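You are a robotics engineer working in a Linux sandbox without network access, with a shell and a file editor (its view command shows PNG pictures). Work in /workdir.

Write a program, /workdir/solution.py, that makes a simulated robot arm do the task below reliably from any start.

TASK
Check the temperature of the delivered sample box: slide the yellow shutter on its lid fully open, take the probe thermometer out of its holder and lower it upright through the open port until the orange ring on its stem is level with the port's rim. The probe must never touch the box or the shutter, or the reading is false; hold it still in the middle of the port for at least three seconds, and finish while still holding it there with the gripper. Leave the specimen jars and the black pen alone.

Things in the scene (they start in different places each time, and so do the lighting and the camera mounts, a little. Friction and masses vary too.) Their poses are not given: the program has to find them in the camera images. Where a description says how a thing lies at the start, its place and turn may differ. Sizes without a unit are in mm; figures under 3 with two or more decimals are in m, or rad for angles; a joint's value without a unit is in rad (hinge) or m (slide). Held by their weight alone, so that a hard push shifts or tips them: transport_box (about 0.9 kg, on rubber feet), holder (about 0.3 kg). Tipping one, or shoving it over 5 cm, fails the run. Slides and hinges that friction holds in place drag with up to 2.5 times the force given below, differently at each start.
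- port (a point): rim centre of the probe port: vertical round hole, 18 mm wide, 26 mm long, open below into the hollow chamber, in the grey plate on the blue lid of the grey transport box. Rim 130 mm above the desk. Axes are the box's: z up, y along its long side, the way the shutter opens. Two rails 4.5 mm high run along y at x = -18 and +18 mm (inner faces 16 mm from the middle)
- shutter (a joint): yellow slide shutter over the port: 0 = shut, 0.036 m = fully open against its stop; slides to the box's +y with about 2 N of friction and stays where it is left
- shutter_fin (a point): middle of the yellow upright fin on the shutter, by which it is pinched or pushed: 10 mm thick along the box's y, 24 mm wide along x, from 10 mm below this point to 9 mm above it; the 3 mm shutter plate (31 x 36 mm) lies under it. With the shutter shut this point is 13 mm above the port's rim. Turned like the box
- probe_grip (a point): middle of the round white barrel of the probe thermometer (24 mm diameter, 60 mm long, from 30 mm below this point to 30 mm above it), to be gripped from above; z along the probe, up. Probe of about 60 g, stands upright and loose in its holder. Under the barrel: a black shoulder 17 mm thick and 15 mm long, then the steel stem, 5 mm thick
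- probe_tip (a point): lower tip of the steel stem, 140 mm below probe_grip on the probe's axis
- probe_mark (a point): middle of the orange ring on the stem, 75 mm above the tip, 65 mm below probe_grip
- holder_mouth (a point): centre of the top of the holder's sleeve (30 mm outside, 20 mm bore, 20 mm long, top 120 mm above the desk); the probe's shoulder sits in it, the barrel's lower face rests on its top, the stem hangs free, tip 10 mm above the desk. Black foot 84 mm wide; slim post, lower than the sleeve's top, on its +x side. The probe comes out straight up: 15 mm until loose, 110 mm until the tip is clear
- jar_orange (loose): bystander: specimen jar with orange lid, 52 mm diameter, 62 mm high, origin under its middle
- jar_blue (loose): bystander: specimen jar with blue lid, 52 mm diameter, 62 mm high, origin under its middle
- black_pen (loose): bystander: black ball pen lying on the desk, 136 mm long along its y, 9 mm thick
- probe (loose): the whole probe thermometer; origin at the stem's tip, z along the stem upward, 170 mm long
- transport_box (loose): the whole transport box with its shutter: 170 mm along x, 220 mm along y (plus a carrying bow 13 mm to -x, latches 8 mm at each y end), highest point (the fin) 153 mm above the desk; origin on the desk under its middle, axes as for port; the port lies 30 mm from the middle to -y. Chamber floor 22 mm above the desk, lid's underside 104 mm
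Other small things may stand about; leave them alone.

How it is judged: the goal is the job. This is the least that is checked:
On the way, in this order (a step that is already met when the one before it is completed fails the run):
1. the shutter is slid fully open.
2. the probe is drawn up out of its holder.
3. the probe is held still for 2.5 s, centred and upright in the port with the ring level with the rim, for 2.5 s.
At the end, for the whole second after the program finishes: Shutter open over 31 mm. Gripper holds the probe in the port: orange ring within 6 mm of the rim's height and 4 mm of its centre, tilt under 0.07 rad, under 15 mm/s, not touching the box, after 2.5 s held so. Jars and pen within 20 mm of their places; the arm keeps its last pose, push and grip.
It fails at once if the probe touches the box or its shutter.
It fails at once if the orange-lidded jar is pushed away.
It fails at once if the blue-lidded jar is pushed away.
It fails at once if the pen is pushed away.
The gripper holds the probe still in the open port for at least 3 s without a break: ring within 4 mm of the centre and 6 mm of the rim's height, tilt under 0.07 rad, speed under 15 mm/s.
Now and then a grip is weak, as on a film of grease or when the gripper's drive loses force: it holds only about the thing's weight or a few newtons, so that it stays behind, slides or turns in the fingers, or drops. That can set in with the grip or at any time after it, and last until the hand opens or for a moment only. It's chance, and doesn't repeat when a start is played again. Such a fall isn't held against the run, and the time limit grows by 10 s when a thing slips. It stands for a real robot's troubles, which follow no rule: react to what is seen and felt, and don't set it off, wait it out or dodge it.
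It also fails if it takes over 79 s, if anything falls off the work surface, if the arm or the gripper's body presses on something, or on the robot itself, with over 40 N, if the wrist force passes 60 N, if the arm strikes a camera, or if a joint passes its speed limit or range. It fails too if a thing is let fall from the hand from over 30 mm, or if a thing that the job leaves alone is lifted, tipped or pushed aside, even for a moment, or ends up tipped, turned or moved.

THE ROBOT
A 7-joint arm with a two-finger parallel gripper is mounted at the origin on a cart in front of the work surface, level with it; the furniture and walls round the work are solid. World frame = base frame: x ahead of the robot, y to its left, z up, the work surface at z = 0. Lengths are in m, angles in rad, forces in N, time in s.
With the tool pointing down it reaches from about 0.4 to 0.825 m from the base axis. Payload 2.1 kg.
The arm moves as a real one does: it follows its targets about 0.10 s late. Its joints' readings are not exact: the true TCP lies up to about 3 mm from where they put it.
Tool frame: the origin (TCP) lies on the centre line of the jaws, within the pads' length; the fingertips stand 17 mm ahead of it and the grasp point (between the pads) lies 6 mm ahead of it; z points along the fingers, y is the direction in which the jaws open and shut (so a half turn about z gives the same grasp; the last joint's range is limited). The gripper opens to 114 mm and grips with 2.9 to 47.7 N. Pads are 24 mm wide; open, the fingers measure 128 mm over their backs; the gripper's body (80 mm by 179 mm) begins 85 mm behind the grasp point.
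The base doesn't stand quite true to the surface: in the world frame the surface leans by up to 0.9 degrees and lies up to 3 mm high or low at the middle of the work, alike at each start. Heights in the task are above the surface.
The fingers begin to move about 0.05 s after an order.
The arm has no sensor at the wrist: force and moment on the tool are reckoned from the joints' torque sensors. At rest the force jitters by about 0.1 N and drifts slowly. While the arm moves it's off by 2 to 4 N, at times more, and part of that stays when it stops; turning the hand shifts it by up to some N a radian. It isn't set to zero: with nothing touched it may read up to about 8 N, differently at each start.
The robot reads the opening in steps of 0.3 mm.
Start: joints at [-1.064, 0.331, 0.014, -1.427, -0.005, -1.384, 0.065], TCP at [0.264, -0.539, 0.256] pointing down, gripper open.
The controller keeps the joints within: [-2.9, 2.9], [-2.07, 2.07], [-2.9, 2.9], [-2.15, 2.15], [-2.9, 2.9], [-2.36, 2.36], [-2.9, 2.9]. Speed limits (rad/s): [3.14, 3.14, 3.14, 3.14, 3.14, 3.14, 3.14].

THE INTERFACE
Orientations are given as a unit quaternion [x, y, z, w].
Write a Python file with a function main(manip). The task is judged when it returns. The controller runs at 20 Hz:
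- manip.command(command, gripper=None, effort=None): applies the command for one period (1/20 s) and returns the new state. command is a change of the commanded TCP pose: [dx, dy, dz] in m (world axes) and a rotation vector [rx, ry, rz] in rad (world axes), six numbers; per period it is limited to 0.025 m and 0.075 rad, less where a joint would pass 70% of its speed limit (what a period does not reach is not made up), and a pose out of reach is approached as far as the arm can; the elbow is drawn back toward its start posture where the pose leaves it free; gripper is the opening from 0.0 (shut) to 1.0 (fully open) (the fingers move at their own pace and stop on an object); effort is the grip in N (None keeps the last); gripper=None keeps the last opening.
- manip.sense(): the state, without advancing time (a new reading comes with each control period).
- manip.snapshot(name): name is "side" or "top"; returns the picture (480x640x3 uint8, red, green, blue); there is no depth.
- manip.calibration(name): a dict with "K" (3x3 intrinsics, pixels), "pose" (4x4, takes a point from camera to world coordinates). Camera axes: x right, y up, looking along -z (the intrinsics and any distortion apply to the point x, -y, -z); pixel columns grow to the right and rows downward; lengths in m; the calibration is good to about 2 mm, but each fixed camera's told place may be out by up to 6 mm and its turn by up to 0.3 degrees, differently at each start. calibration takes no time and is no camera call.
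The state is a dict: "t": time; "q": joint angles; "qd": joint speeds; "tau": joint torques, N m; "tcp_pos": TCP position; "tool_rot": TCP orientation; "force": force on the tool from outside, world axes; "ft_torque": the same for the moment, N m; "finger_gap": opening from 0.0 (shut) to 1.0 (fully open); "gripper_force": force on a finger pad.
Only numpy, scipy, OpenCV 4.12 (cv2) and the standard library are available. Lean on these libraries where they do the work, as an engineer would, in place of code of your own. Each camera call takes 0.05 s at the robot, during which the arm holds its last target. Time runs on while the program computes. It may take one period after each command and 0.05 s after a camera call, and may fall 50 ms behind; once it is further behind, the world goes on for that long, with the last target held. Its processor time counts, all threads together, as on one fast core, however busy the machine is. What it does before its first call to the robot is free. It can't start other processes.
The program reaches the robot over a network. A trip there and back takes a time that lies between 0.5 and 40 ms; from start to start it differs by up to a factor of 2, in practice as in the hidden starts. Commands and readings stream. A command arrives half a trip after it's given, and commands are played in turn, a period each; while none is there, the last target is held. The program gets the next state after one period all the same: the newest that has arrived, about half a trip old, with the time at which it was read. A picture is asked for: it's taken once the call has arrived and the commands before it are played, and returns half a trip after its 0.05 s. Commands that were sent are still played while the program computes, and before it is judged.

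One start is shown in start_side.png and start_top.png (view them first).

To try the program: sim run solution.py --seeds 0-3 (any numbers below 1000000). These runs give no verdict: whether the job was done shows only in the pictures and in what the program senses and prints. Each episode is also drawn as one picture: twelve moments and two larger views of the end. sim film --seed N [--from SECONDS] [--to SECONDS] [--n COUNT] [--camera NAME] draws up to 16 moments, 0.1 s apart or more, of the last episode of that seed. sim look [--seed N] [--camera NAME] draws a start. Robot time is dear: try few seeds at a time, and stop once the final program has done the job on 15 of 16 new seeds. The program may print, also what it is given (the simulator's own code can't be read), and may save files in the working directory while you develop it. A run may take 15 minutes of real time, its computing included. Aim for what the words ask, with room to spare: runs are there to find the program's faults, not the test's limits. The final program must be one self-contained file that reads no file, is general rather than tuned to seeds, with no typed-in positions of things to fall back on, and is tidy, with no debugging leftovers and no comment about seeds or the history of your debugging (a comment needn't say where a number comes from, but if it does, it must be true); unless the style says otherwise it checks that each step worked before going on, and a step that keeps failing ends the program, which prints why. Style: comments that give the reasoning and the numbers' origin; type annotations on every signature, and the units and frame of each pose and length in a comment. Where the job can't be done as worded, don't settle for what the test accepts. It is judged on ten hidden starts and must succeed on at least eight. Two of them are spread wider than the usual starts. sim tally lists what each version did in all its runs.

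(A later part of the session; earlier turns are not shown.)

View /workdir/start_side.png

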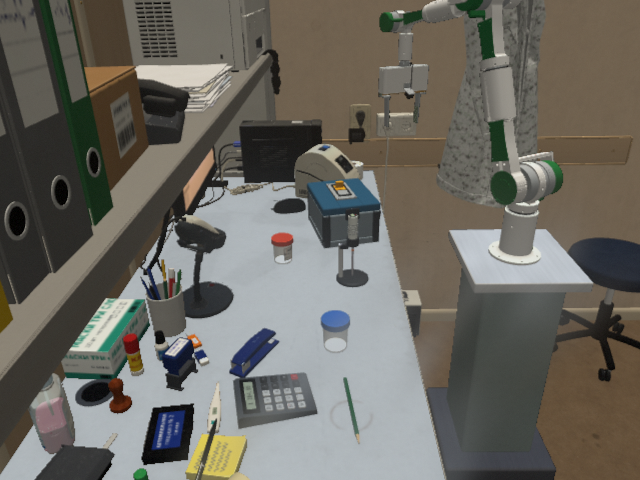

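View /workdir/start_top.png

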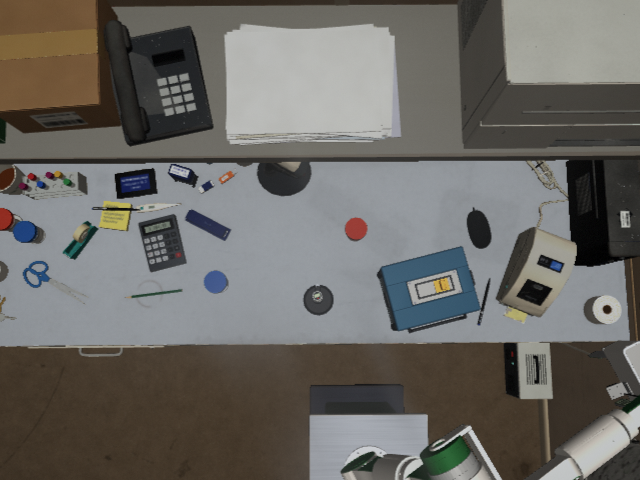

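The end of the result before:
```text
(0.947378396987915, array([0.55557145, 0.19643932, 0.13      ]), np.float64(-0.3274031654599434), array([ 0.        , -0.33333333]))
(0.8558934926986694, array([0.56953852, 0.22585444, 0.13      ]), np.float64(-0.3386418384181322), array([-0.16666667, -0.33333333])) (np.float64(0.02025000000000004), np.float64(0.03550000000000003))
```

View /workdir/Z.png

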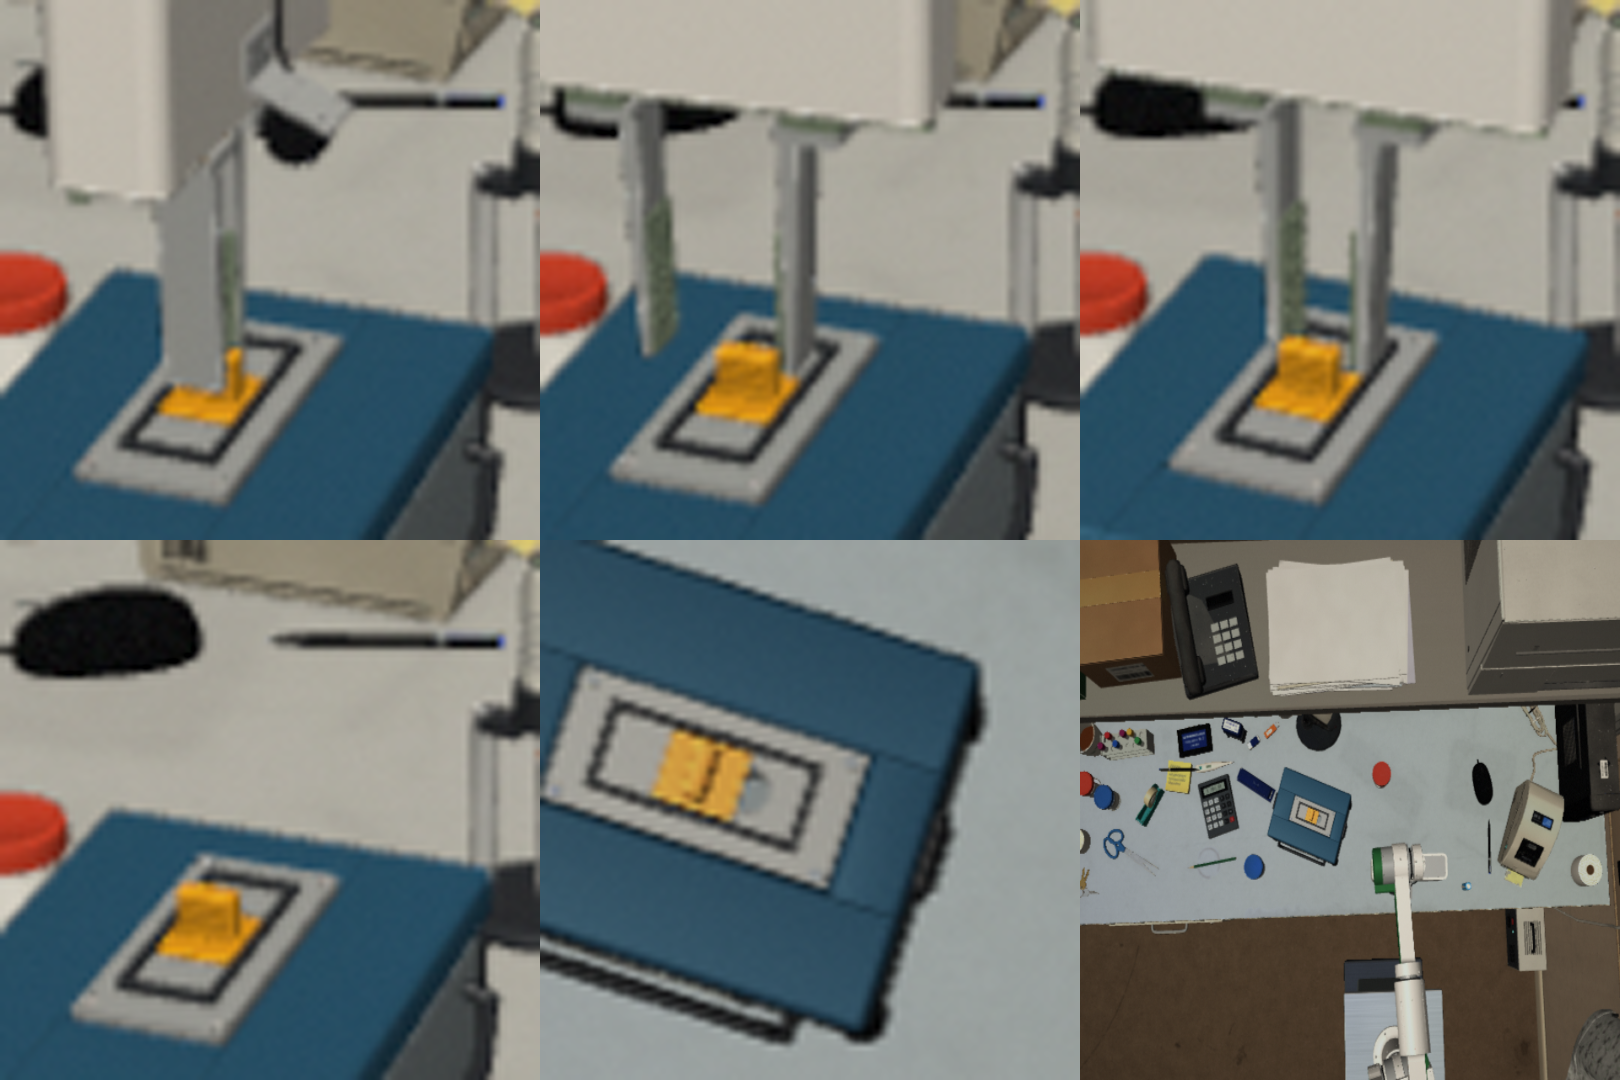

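```bash
cd /workdir; cat > lg2.py <<'E'
import pickle,sys,numpy as np
from scipy.spatial.transform import Rotation as R
np.set_printoptions(suppress=True,linewidth=200)
d=pickle.load(open('data/exp.pkl','rb'));L=d['log']
for i,(tag,p,r,s) in enumerate(L):
    if (tag in('go','away','up','turn') and i%3==0) or (tag in('touch1','x1') and i%4==0):
        p,r=L[max(i-2,0)][1:3]
        print(tag,round(s['t'],2),(p*1e3).round(1),((s['tcp_pos']-p)*1e3).round(1),((R.from_quat(s['tool_rot'])*R.from_quat(r).inv()).as_rotvec()*1e3).round(0),s['force'].round(1),s['gripper_force'])
print(L[-1][3]['q'])
E
python3 lg2.py
```

```text
go 0.3 [ 265.3 -536.5  250.9] [ 0.1  0.  -0. ] [ 0. -0. -0.] [ 0.1 -1.2 -3.9] 0.0
go 0.45 [ 265.7 -536.   251. ] [-0.3 -0.5 -0.1] [-0.  0. -1.] [ 0.3 -0.8 -3.4] 0.0
go 0.6 [ 271.2 -528.9  252.2] [-2.3 -2.4  1.8] [-4.  2. -4.] [ 0.1 -1.7 -4.3] 0.0
go 0.75 [ 286.  -510.   255.3] [-3.  -3.   3.5] [-7.  1. -5.] [-0.1 -2.7 -4.3] 0.0
go 0.9 [ 310.1 -479.2  260.4] [-3.1 -3.7  4.4] [-10.  -1.  -7.] [-2.5 -1.9 -4.3] 0.0
go 1.05 [ 341.  -439.6  266.9] [-2.6 -4.1  4.6] [-10.  -3.  -7.] [-0.1 -1.6 -2.9] 0.0
go 1.2 [ 374.3 -397.   274. ] [-0.4 -2.7  4.8] [-9. -5. -2.] [-0.7  0.9 -3.2] 0.0
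go 1.35 [ 405.2 -357.4  280.5] [ 0.9 -0.9  4.9] [-9. -7.  2.] [-0.8 -0.6 -3.1] 0.0
go 1.5 [ 429.3 -326.5  285.6] [0.4 0.2 4.2] [-7. -6.  3.] [-0.5 -0.9 -3.2] 0.0
go 1.65 [ 444.  -307.7  288.7] [-1.4  0.3  2.8] [-6. -3.  2.] [-1.  -0.9 -3.1] 0.0
go 1.8 [ 449.6 -300.6  289.9] [-0.8 -0.2  4.4] [-8. -5.  3.] [-1.4 -0.7 -4.3] 0.0
go 1.95 [ 450. -300.  290.] [-1.5 -1.7  5.8] [-10.  -6.   0.] [-0.1  1.1 -4.6] 0.0
go 2.1 [ 450.2 -297.9  289.9] [-3.5 -4.8  5.8] [-10.  -6.  -6.] [ 0.3  0.3 -4.1] 0.0
go 2.25 [ 451.1 -289.9  289.4] [-2.2 -5.6  5. ] [-9. -5. -8.] [-2.9  0.6 -2.3] 0.0
go 2.4 [ 452.8 -273.2  288.4] [-1.2 -4.4  4.4] [-9. -6. -5.] [ 1.4 -1.1 -1.8] 0.0
go 2.55 [ 455.5 -246.8  286.9] [-1.5 -4.1  4.6] [-9. -6. -4.] [-1.2 -0.5 -3.6] 0.0
go 2.7 [ 459.3 -210.8  284.8] [-1.2 -3.9  4.9] [-9. -6. -3.] [ 0.8 -1.9 -1.6] 0.0
go 2.85 [ 463.9 -166.6  282.2] [-1.1 -4.1  5. ] [-8. -7. -3.] [-1.1 -0.8 -3.9] 0.0
go 3.0 [ 469.2 -115.9  279.3] [-0.9 -4.3  5.2] [-8. -7. -4.] [-0.7 -1.6 -1.2] 0.0
go 3.15 [474.8 -61.5 276.1] [-0.8 -4.4  5.3] [-8. -7. -5.] [ 1.3 -1.3 -1.7] 0.0
go 3.3 [480.6  -6.  272.8] [-1.1 -4.   5.8] [-7. -9. -8.] [-0.6 -1.1 -1.8] 0.0
go 3.45 [486.2  47.5 269.7] [-3.7 -2.2  4.9] [-8. -5. -3.] [ 0.1  1.4 -3.3] 0.0
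go 3.6 [491.2  96.3 266.9] [-4.5  0.1  4.6] [-8. -5.  3.] [ 0.5 -1.1 -2.2] 0.0
go 3.75 [495.6 138.  264.4] [-4.7  0.1  4.6] [-7. -6.  2.] [-1.9  0.2 -1.5] 0.0
go 3.9 [499.  170.8 262.5] [-4.7  0.6  4.6] [-7. -7.  3.] [ 0.2 -0.3 -2. ] 0.0
go 4.05 [501.4 193.9 261.2] [-4.9  1.6  4.6] [-6. -7.  5.] [ 1.8 -1.5 -2.8] 0.0
go 4.2 [502.8 207.5 260.4] [-3.4  0.4  4.8] [-7. -7.  4.] [-2.2  0.6 -1.3] 0.0
go 4.35 [503.4 213.2 260.1] [-2.  -1.6  4.6] [-7. -7. -0.] [ 1.5  0.3 -2.2] 0.0
go 4.5 [503.5 214.1 260. ] [-0.7 -4.9  4.3] [-9. -7. -7.] [ 0.2  3.7 -1.9] 0.0
go 4.65 [503.5 214.1 238.8] [ 2.7 -4.4  7. ] [ -5. -14.  -8.] [-0.2 -1.2  0. ] 0.0
go 4.8 [503.5 214.1 180.2] [ 1.1 -1.9 10.5] [ -5. -10.  -4.] [ 0.5  1.6 -3.3] 0.0
go 4.95 [503.5 214.1 159. ] [ 0.3 -3.8  6.9] [-7. -6. -6.] [-0.3  1.  -2.4] 0.0
go 5.1 [503.5 214.1 159. ] [ 0.5 -4.2  5.8] [-7. -8. -6.] [ 0.6  1.  -3.4] 0.0
go 5.25 [503.5 214.1 159. ] [-1.1 -3.   4.8] [-8. -7. -2.] [ 0.2  0.3 -2. ] 0.0
go 5.4 [503.5 214.1 159. ] [-2.8 -1.1  0.3] [-5.  2.  1.] [-0.6  0.9 -0.7] 0.0
go 5.55 [503.5 214.1 159. ] [-1.   0.8 -1.4] [-0.  1.  2.] [-1.4  0.2 -1.9] 0.0
go 5.7 [503.5 214.1 159. ] [-0.1  1.4 -0.9] [ 1. -1.  2.] [-1.   0.4 -2. ] 0.0
go 5.85 [503.5 214.1 159. ] [-0.5  1.5 -0.4] [1. 0. 3.] [-0.9  0.1 -1.8] 0.0
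go 6.0 [503.5 214.1 159. ] [-0.9  2.2  0.2] [0. 1. 4.] [-0.8  0.9 -2.1] 0.0
go 6.15 [503.5 214.1 159. ] [-1.1  1.8  0.2] [-0.  2.  4.] [-0.2  1.6 -2.3] 0.0
up 9.15 [503.5 214.1 139.4] [-0.1  0.3  3.4] [ 1. -1.  0.] [-0.2  0.5  8.8] 5.877163639584069
up 9.3 [503.5 214.1 149.8] [-5.8 -2.2 -3.7] [-8. 18.  4.] [-2.6  0.  -4.6] 0.0
up 9.45 [503.5 214.1 178.4] [-1.2 -3.  -6.3] [-4.  8.  1.] [-0.  -0.2 -2.6] 0.0
up 9.6 [503.5 214.1 188.8] [-0.9 -1.7 -3.3] [-3.  6.  2.] [-1.   0.8 -3.9] 0.0
up 9.75 [515.9 214.8 188.8] [-3.   0.8  0.8] [-2.  7.  7.] [-2.7  1.4 -2.1] 0.0
up 9.9 [550.2 216.6 188.8] [-3.5  0.1  0.9] [-0.  0.  4.] [-1.2 -0.2 -5.1] 0.0
up 10.05 [562.6 217.3 188.8] [-0.9 -2.7  0.4] [-2.  0. -2.] [-0.8  0.9 -2.4] 0.0
up 10.2 [562.6 217.3 188.8] [-1.4  1.2  0.6] [-0.  1.  4.] [ 0.1 -0.1 -3.9] 0.0
up 10.35 [562.6 217.3 188.8] [-0.7  0.1  0.5] [-1.  1.  2.] [-0.   0.5 -4.4] 0.0
up 10.5 [562.6 217.3 188.8] [-0.3 -0.5  0.3] [-1.  2.  1.] [-0.5  0.1 -4.4] 0.0
up 10.65 [562.6 217.3 187.6] [-0.1 -0.8  0.8] [-1.  2. -0.] [ 0.4  0.7 -3.4] 0.0
up 10.8 [562.6 217.3 177. ] [2.  0.1 2.3] [ 1. -3. -1.] [ 0.4  0.4 -0.5] 0.0
up 10.95 [562.6 217.3 161.9] [ 0.4 -0.2  1.5] [-0.  1. -1.] [ 1.2 -0.  -3.3] 0.0
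up 11.1 [562.6 217.3 155. ] [-0.3 -0.3  0.6] [-1.  2. -0.] [ 0.9  0.8 -1.6] 0.0
up 11.25 [562.6 217.3 154.8] [-0.2 -0.2  0.4] [-1.  1. -0.] [ 0.3  1.2 -1.1] 0.0
up 11.4 [562.6 217.3 154.8] [-0.2 -0.2  0.4] [-1.  1. -0.] [ 0.5  1.  -0.9] 0.0
up 11.55 [562.6 217.3 154.8] [-0.2 -0.2  0.3] [-1.  1. -0.] [ 0.1  0.8 -1. ] 0.0
up 11.7 [562.6 217.3 154.8] [-0.2 -0.1 -0. ] [-0.  0. -0.] [ 0.2  0.8 -1.5] 0.0
up 11.85 [562.6 217.3 154.8] [-0.2 -0.1 -0.2] [-0.  0. -0.] [ 0.8  0.9 -1.1] 0.0
up 12.0 [562.6 217.3 154.8] [-0.3 -0.2 -0.3] [-0.  1. -0.] [ 1.   0.8 -0.8] 0.0
up 12.15 [562.6 217.3 154.8] [-0.3 -0.2 -0.3] [-0.  1.  0.] [ 1.   0.9 -1. ] 0.0
up 12.3 [562.6 217.3 154.8] [-0.4 -0.2 -0.4] [-0.  1.  0.] [ 1.1  0.8 -1.1] 0.0
touch1 12.5 [562.6 217.3 154.8] [-0.4 -0.2 -0.4] [-0.  1.  0.] [ 1.3  0.4 -1.3] 0.0
touch1 12.7 [562.6 217.3 154.8] [-0.5 -0.2 -0.5] [-0.  1.  0.] [ 1.1  0.2 -1. ] 0.0
touch1 12.9 [562.6 217.3 154.8] [-0.5 -0.2 -0.5] [-1.  1.  0.] [ 0.9  0.4 -1.1] 0.0
touch1 13.1 [562.6 217.3 154.8] [-2.6 -6.3 -0.5] [-12.   9.  -9.] [-3.4 -2.5 -2.2] 2.108312174677849
touch1 13.3 [562.6 217.3 154.8] [ 0.2 -7.4 -0.3] [-10.   2.  -3.] [-2.  -2.  -3.1] 2.8662711940705776
touch1 13.5 [562.6 217.3 154.8] [ 0.9 -4.8 -0.3] [-6. -0. -3.] [-1.5 -4.3 -4. ] 2.90763683617115
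touch1 13.7 [562.6 217.3 154.8] [ 0.4 -0.7 -0.3] [-1. -1. -0.] [ 2.2 -2.9 -6.5] 2.896653525531292
touch1 13.9 [562.6 217.3 154.8] [ 0.3  0.1 -0.3] [ 0. -1.  0.] [ 2.8 -2.9 -7.3] 2.8945271484553814
turn 19.87 [572.3 245.7 154.8] [-4.3 12.4 -0.5] [12.  4. 11.] [-1.3  1.6 -3.8] 0.0
turn 20.02 [571.2 242.5 164. ] [-3.6  7.  -3.4] [4. 7. 8.] [ 0.2  1.2 -4.4] 0.0
turn 20.17 [568.2 233.7 189.6] [-0.3  3.2 -2.5] [2. 1. 2.] [-1.2  1.7 -4.3] 0.0
turn 20.32 [567.1 230.5 198.8] [-0.1 -2.5  0.2] [-1.  3. -5.] [ 0.1  1.1 -3.1] 0.0
turn 20.47 [567.2 230.5 198.8] [0.6 1.2 0.2] [ 2. -3.  1.] [ 1.3  0.2 -3.3] 0.0
turn 20.62 [567.5 230.4 198.8] [-0.2  0.3  0.1] [-0.  0. -1.] [ 0.3  1.3 -4.1] 0.0
turn 20.77 [568.2 230.2 198.8] [-0.1  0.2 -0.1] [-0.  1. -5.] [-0.2  1.3 -2.9] 0.0
turn 20.92 [569.5 229.7 198.8] [-0.2  0.2 -0.4] [-0.  1. -7.] [-0.4  3.  -2.1] 0.0
turn 21.07 [571.1 229.2 198.8] [-0.3  0.1 -0.5] [-0.  1. -9.] [-1.8  4.1 -3.4] 0.0
turn 21.22 [573.2 228.5 198.8] [-0.5 -0.  -0.7] [ -1.   2. -11.] [-1.6  2.3 -2.7] 0.0
turn 21.37 [575.4 227.7 198.8] [-0.7 -0.1 -0.9] [ -1.   2. -12.] [-1.3  2.4 -4. ] 0.0
turn 21.52 [577.8 226.9 198.8] [-0.6 -0.1 -0.5] [ -1.   1. -13.] [-2.   3.2 -3.4] 0.0
turn 21.67 [580.1 226.1 198.8] [-0.4 -0.1 -0. ] [-0. -0. -6.] [-2.7  3.6 -2. ] 0.0
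turn 21.82 [582.1 225.4 198.8] [-0.2 -0.3  0.7] [ 0. -1. -7.] [-2.   2.  -4.3] 0.0
turn 21.97 [583.8 224.9 198.8] [ 0.  -0.9  1.5] [ 1. -3. -7.] [-3.5  1.7 -2.9] 0.0
turn 22.12 [585.  224.5 198.8] [ 0.4 -1.9  2.3] [ 1. -4. -7.] [-2.8  4.4 -2.4] 0.0
turn 22.27 [585.7 224.2 198.8] [ 0.4 -1.7  2.4] [ 1. -4. -5.] [-3.   3.4 -2.3] 0.0
turn 22.42 [586.  224.1 198.8] [ 0.5 -1.3  1.8] [ 1. -3. -3.] [-3.5  0.9 -3.4] 0.0
turn 22.57 [586.1 224.1 198.8] [ 0.3 -0.9  0.7] [ 0. -1. -1.] [-3.7 -0.2 -3.7] 0.0
turn 22.72 [586.1 224.1 189.6] [1.8 0.2 2.4] [ 1. -4. -0.] [-2.7  1.2  0.4] 0.0
turn 22.87 [586.1 224.1 164. ] [1.7 1.1 2.9] [ 2. -4.  0.] [-1.4  1.9 -2.1] 0.0
turn 23.02 [586.1 224.1 154.8] [0.6 0.6 0.8] [ 0. -1.  0.] [-3.   2.8 -1. ] 0.0
turn 23.17 [586.1 224.1 154.8] [0.4 0.5 0.4] [ 0. -1.  0.] [-3.4  2.3 -0.6] 0.0
turn 23.32 [586.1 224.1 154.8] [-0.2  0.3 -0. ] [-0. -0.  0.] [-3.4  2.7 -0.7] 0.0
turn 23.47 [586.1 224.1 154.8] [-0.7 -0.2 -0.7] [-1.  1.  0.] [-3.6  1.9 -0.7] 0.0
turn 23.62 [586.1 224.1 154.8] [-1.1 -0.6 -1.3] [-1.  2. -0.] [-3.1  2.7 -0.8] 0.0
turn 23.77 [586.1 224.1 154.8] [-0.9 -0.4 -1. ] [-1.  2. -0.] [-4.3  2.1 -0.9] 0.0
turn 23.92 [586.1 224.1 154.8] [-0.2 -0.1 -0.3] [-0.  1. -0.] [-3.8  2.2 -0.4] 0.0
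turn 24.07 [586.1 224.1 154.8] [0.7 0.3 0.7] [ 1. -1. -0.] [-3.2  2.8 -1.7] 0.0
turn 24.22 [586.1 224.1 154.8] [0.7 0.3 0.7] [ 1. -1. -0.] [-3.   3.  -1.5] 0.0
x1 24.37 [586.1 224.1 154.8] [0.7 0.3 0.8] [ 1. -1. -0.] [-2.9  2.8 -1.6] 0.0
x1 24.57 [586.1 224.1 154.8] [0.7 0.3 0.8] [ 1. -1. -0.] [-2.9  2.8 -1.5] 0.0
x1 24.77 [586.1 224.1 154.8] [-2.3  0.8  0.6] [ 0.  7. -8.] [-6.   4.1 -2.1] 1.1052755266427994
x1 24.97 [586.1 224.1 154.8] [-5.1  3.1  0.6] [-1. 12.  8.] [-7.4  1.1  0.6] 2.86191067704749
x1 25.17 [586.1 224.1 154.8] [-5.4  3.2  0.5] [-1. 12.  7.] [-6.9  1.9  0.2] 2.898983510385733
x1 25.37 [586.1 224.1 154.8] [-5.4  3.2  0.5] [-1. 12.  7.] [-7.3  1.9 -0.4] 2.900442202517297
x1 25.63 [586.1 224.1 154.8] [-5.   3.   0.4] [-1. 11.  7.] [-6.4  2.1 -2.2] 2.4119722098112106
x1 25.83 [586.1 224.1 154.8] [2.7 0.1 1.1] [ 2. -6. -1.] [-2.8  2.9 -2.8] 0.0
x1 26.03 [586.1 224.1 154.8] [ 1.4 -0.8  0.8] [ 0. -2. -2.] [-0.9  2.7 -2.2] 0.0
away 29.9 [548.2 237.  154.8] [-1.3  3.  -0.1] [2. 2. 3.] [-4.7  1.6 -3.8] 0.0
away 30.05 [550.7 236.1 170.8] [-6.2  0.5 -4.7] [-7. 18.  4.] [-3.3  2.4 -5.6] 0.0
away 30.2 [559.3 233.2 227.3] [-2.9  0.5 -7.7] [-4. 10.  1.] [-2.6  2.4 -3.7] 0.0
away 30.35 [566.3 230.8 273.2] [ 0.1 -0.4 -6.6] [-1.  1. -2.] [-1.4  3.1 -2.2] 0.0
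away 30.5 [567.1 230.5 278.8] [-0.5 -0.5 -3.5] [-1.  4. -1.] [-3.5  1.5 -5. ] 0.0
away 30.65 [565.6 227.7 278.8] [ 0.   2.4 -0.6] [0. 0. 5.] [-2.3  1.8 -4.6] 0.0
away 30.8 [559.8 217.4 278.9] [-0.2  3.4  0.3] [ 1. -1. 10.] [-1.1  3.4 -3.9] 0.0
away 30.95 [548.6 197.5 279. ] [0.3 3.  0.5] [ 1. -1. 12.] [-1.5  4.3 -5.1] 0.0
away 31.1 [532.5 168.7 279.1] [0.7 3.1 0.8] [ 0. -1. 14.] [-1.6  2.8 -3.9] 0.0
away 31.25 [512.7 133.5 279.3] [1.2 3.1 1.1] [ 0. -2. 16.] [-1.7  3.8 -4.7] 0.0
away 31.4 [491.4  95.6 279.5] [1.4 3.  1.4] [ 0. -2. 16.] [-0.7  5.1 -2.9] 0.0
away 31.55 [470.9  59.  279.6] [1.4 2.4 1.5] [ 1. -2.  9.] [-0.1  2.  -4.2] 0.0
away 31.7 [453.4  27.7 279.8] [-0.3 -0.8  1.6] [0. 2. 1.] [ 0.9  3.2 -3.2] 0.0
away 31.85 [440.5   4.7 279.9] [-1.3 -1.8  1.6] [ 0.  4. -2.] [-0.5  3.5 -4. ] 0.0
away 32.0 [433.   -8.7 280. ] [-1.2 -1.9  1.5] [ 0.  3. -3.] [-1.2  2.  -4.4] 0.0
away 32.15 [430.2 -13.6 280. ] [-0.8 -1.9  0.7] [ 0.  1. -4.] [ 0.8  2.3 -3.9] 0.0
away 32.3 [430. -14. 280.] [-0.4 -0.5  0.3] [ 0.  1. -2.] [ 0.6  2.3 -3.8] 0.0
away 32.45 [430. -14. 280.] [0.2 0.2 0.1] [ 0. -1. -0.] [-1.4  1.1 -3.2] 0.0
away 32.6 [430. -14. 280.] [0.6 0.4 0. ] [ 0. -2.  0.] [-2.1  0.5 -3. ] 0.0
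away 32.75 [430. -14. 280.] [0.4 0.1 0. ] [-0. -1.  0.] [-1.7  1.  -2.5] 0.0
away 32.9 [430. -14. 280.] [ 0.   0.1 -0. ] [-0. -0.  0.] [-1.1  1.4 -2.8] 0.0
away 33.05 [430. -14. 280.] [-0.2  0.  -0. ] [-0.  0.  1.] [-1.2  1.3 -2.1] 0.0
away 33.2 [430. -14. 280.] [-0.2  0.   0. ] [-0.  1.  0.] [-1.5  1.2 -2.3] 0.0
away 33.35 [430. -14. 280.] [-0.1 -0.   0. ] [-0.  0.  0.] [-1.5  1.1 -2.2] 0.0
away 33.5 [430. -14. 280.] [-0. -0. -0.] [-0.  0.  0.] [-1.7  1.2 -2.6] 0.0
[ 0.23542042 -0.00657744 -0.17848345 -1.76758445 -0.00119915 -1.38054001  0.05696012]
```

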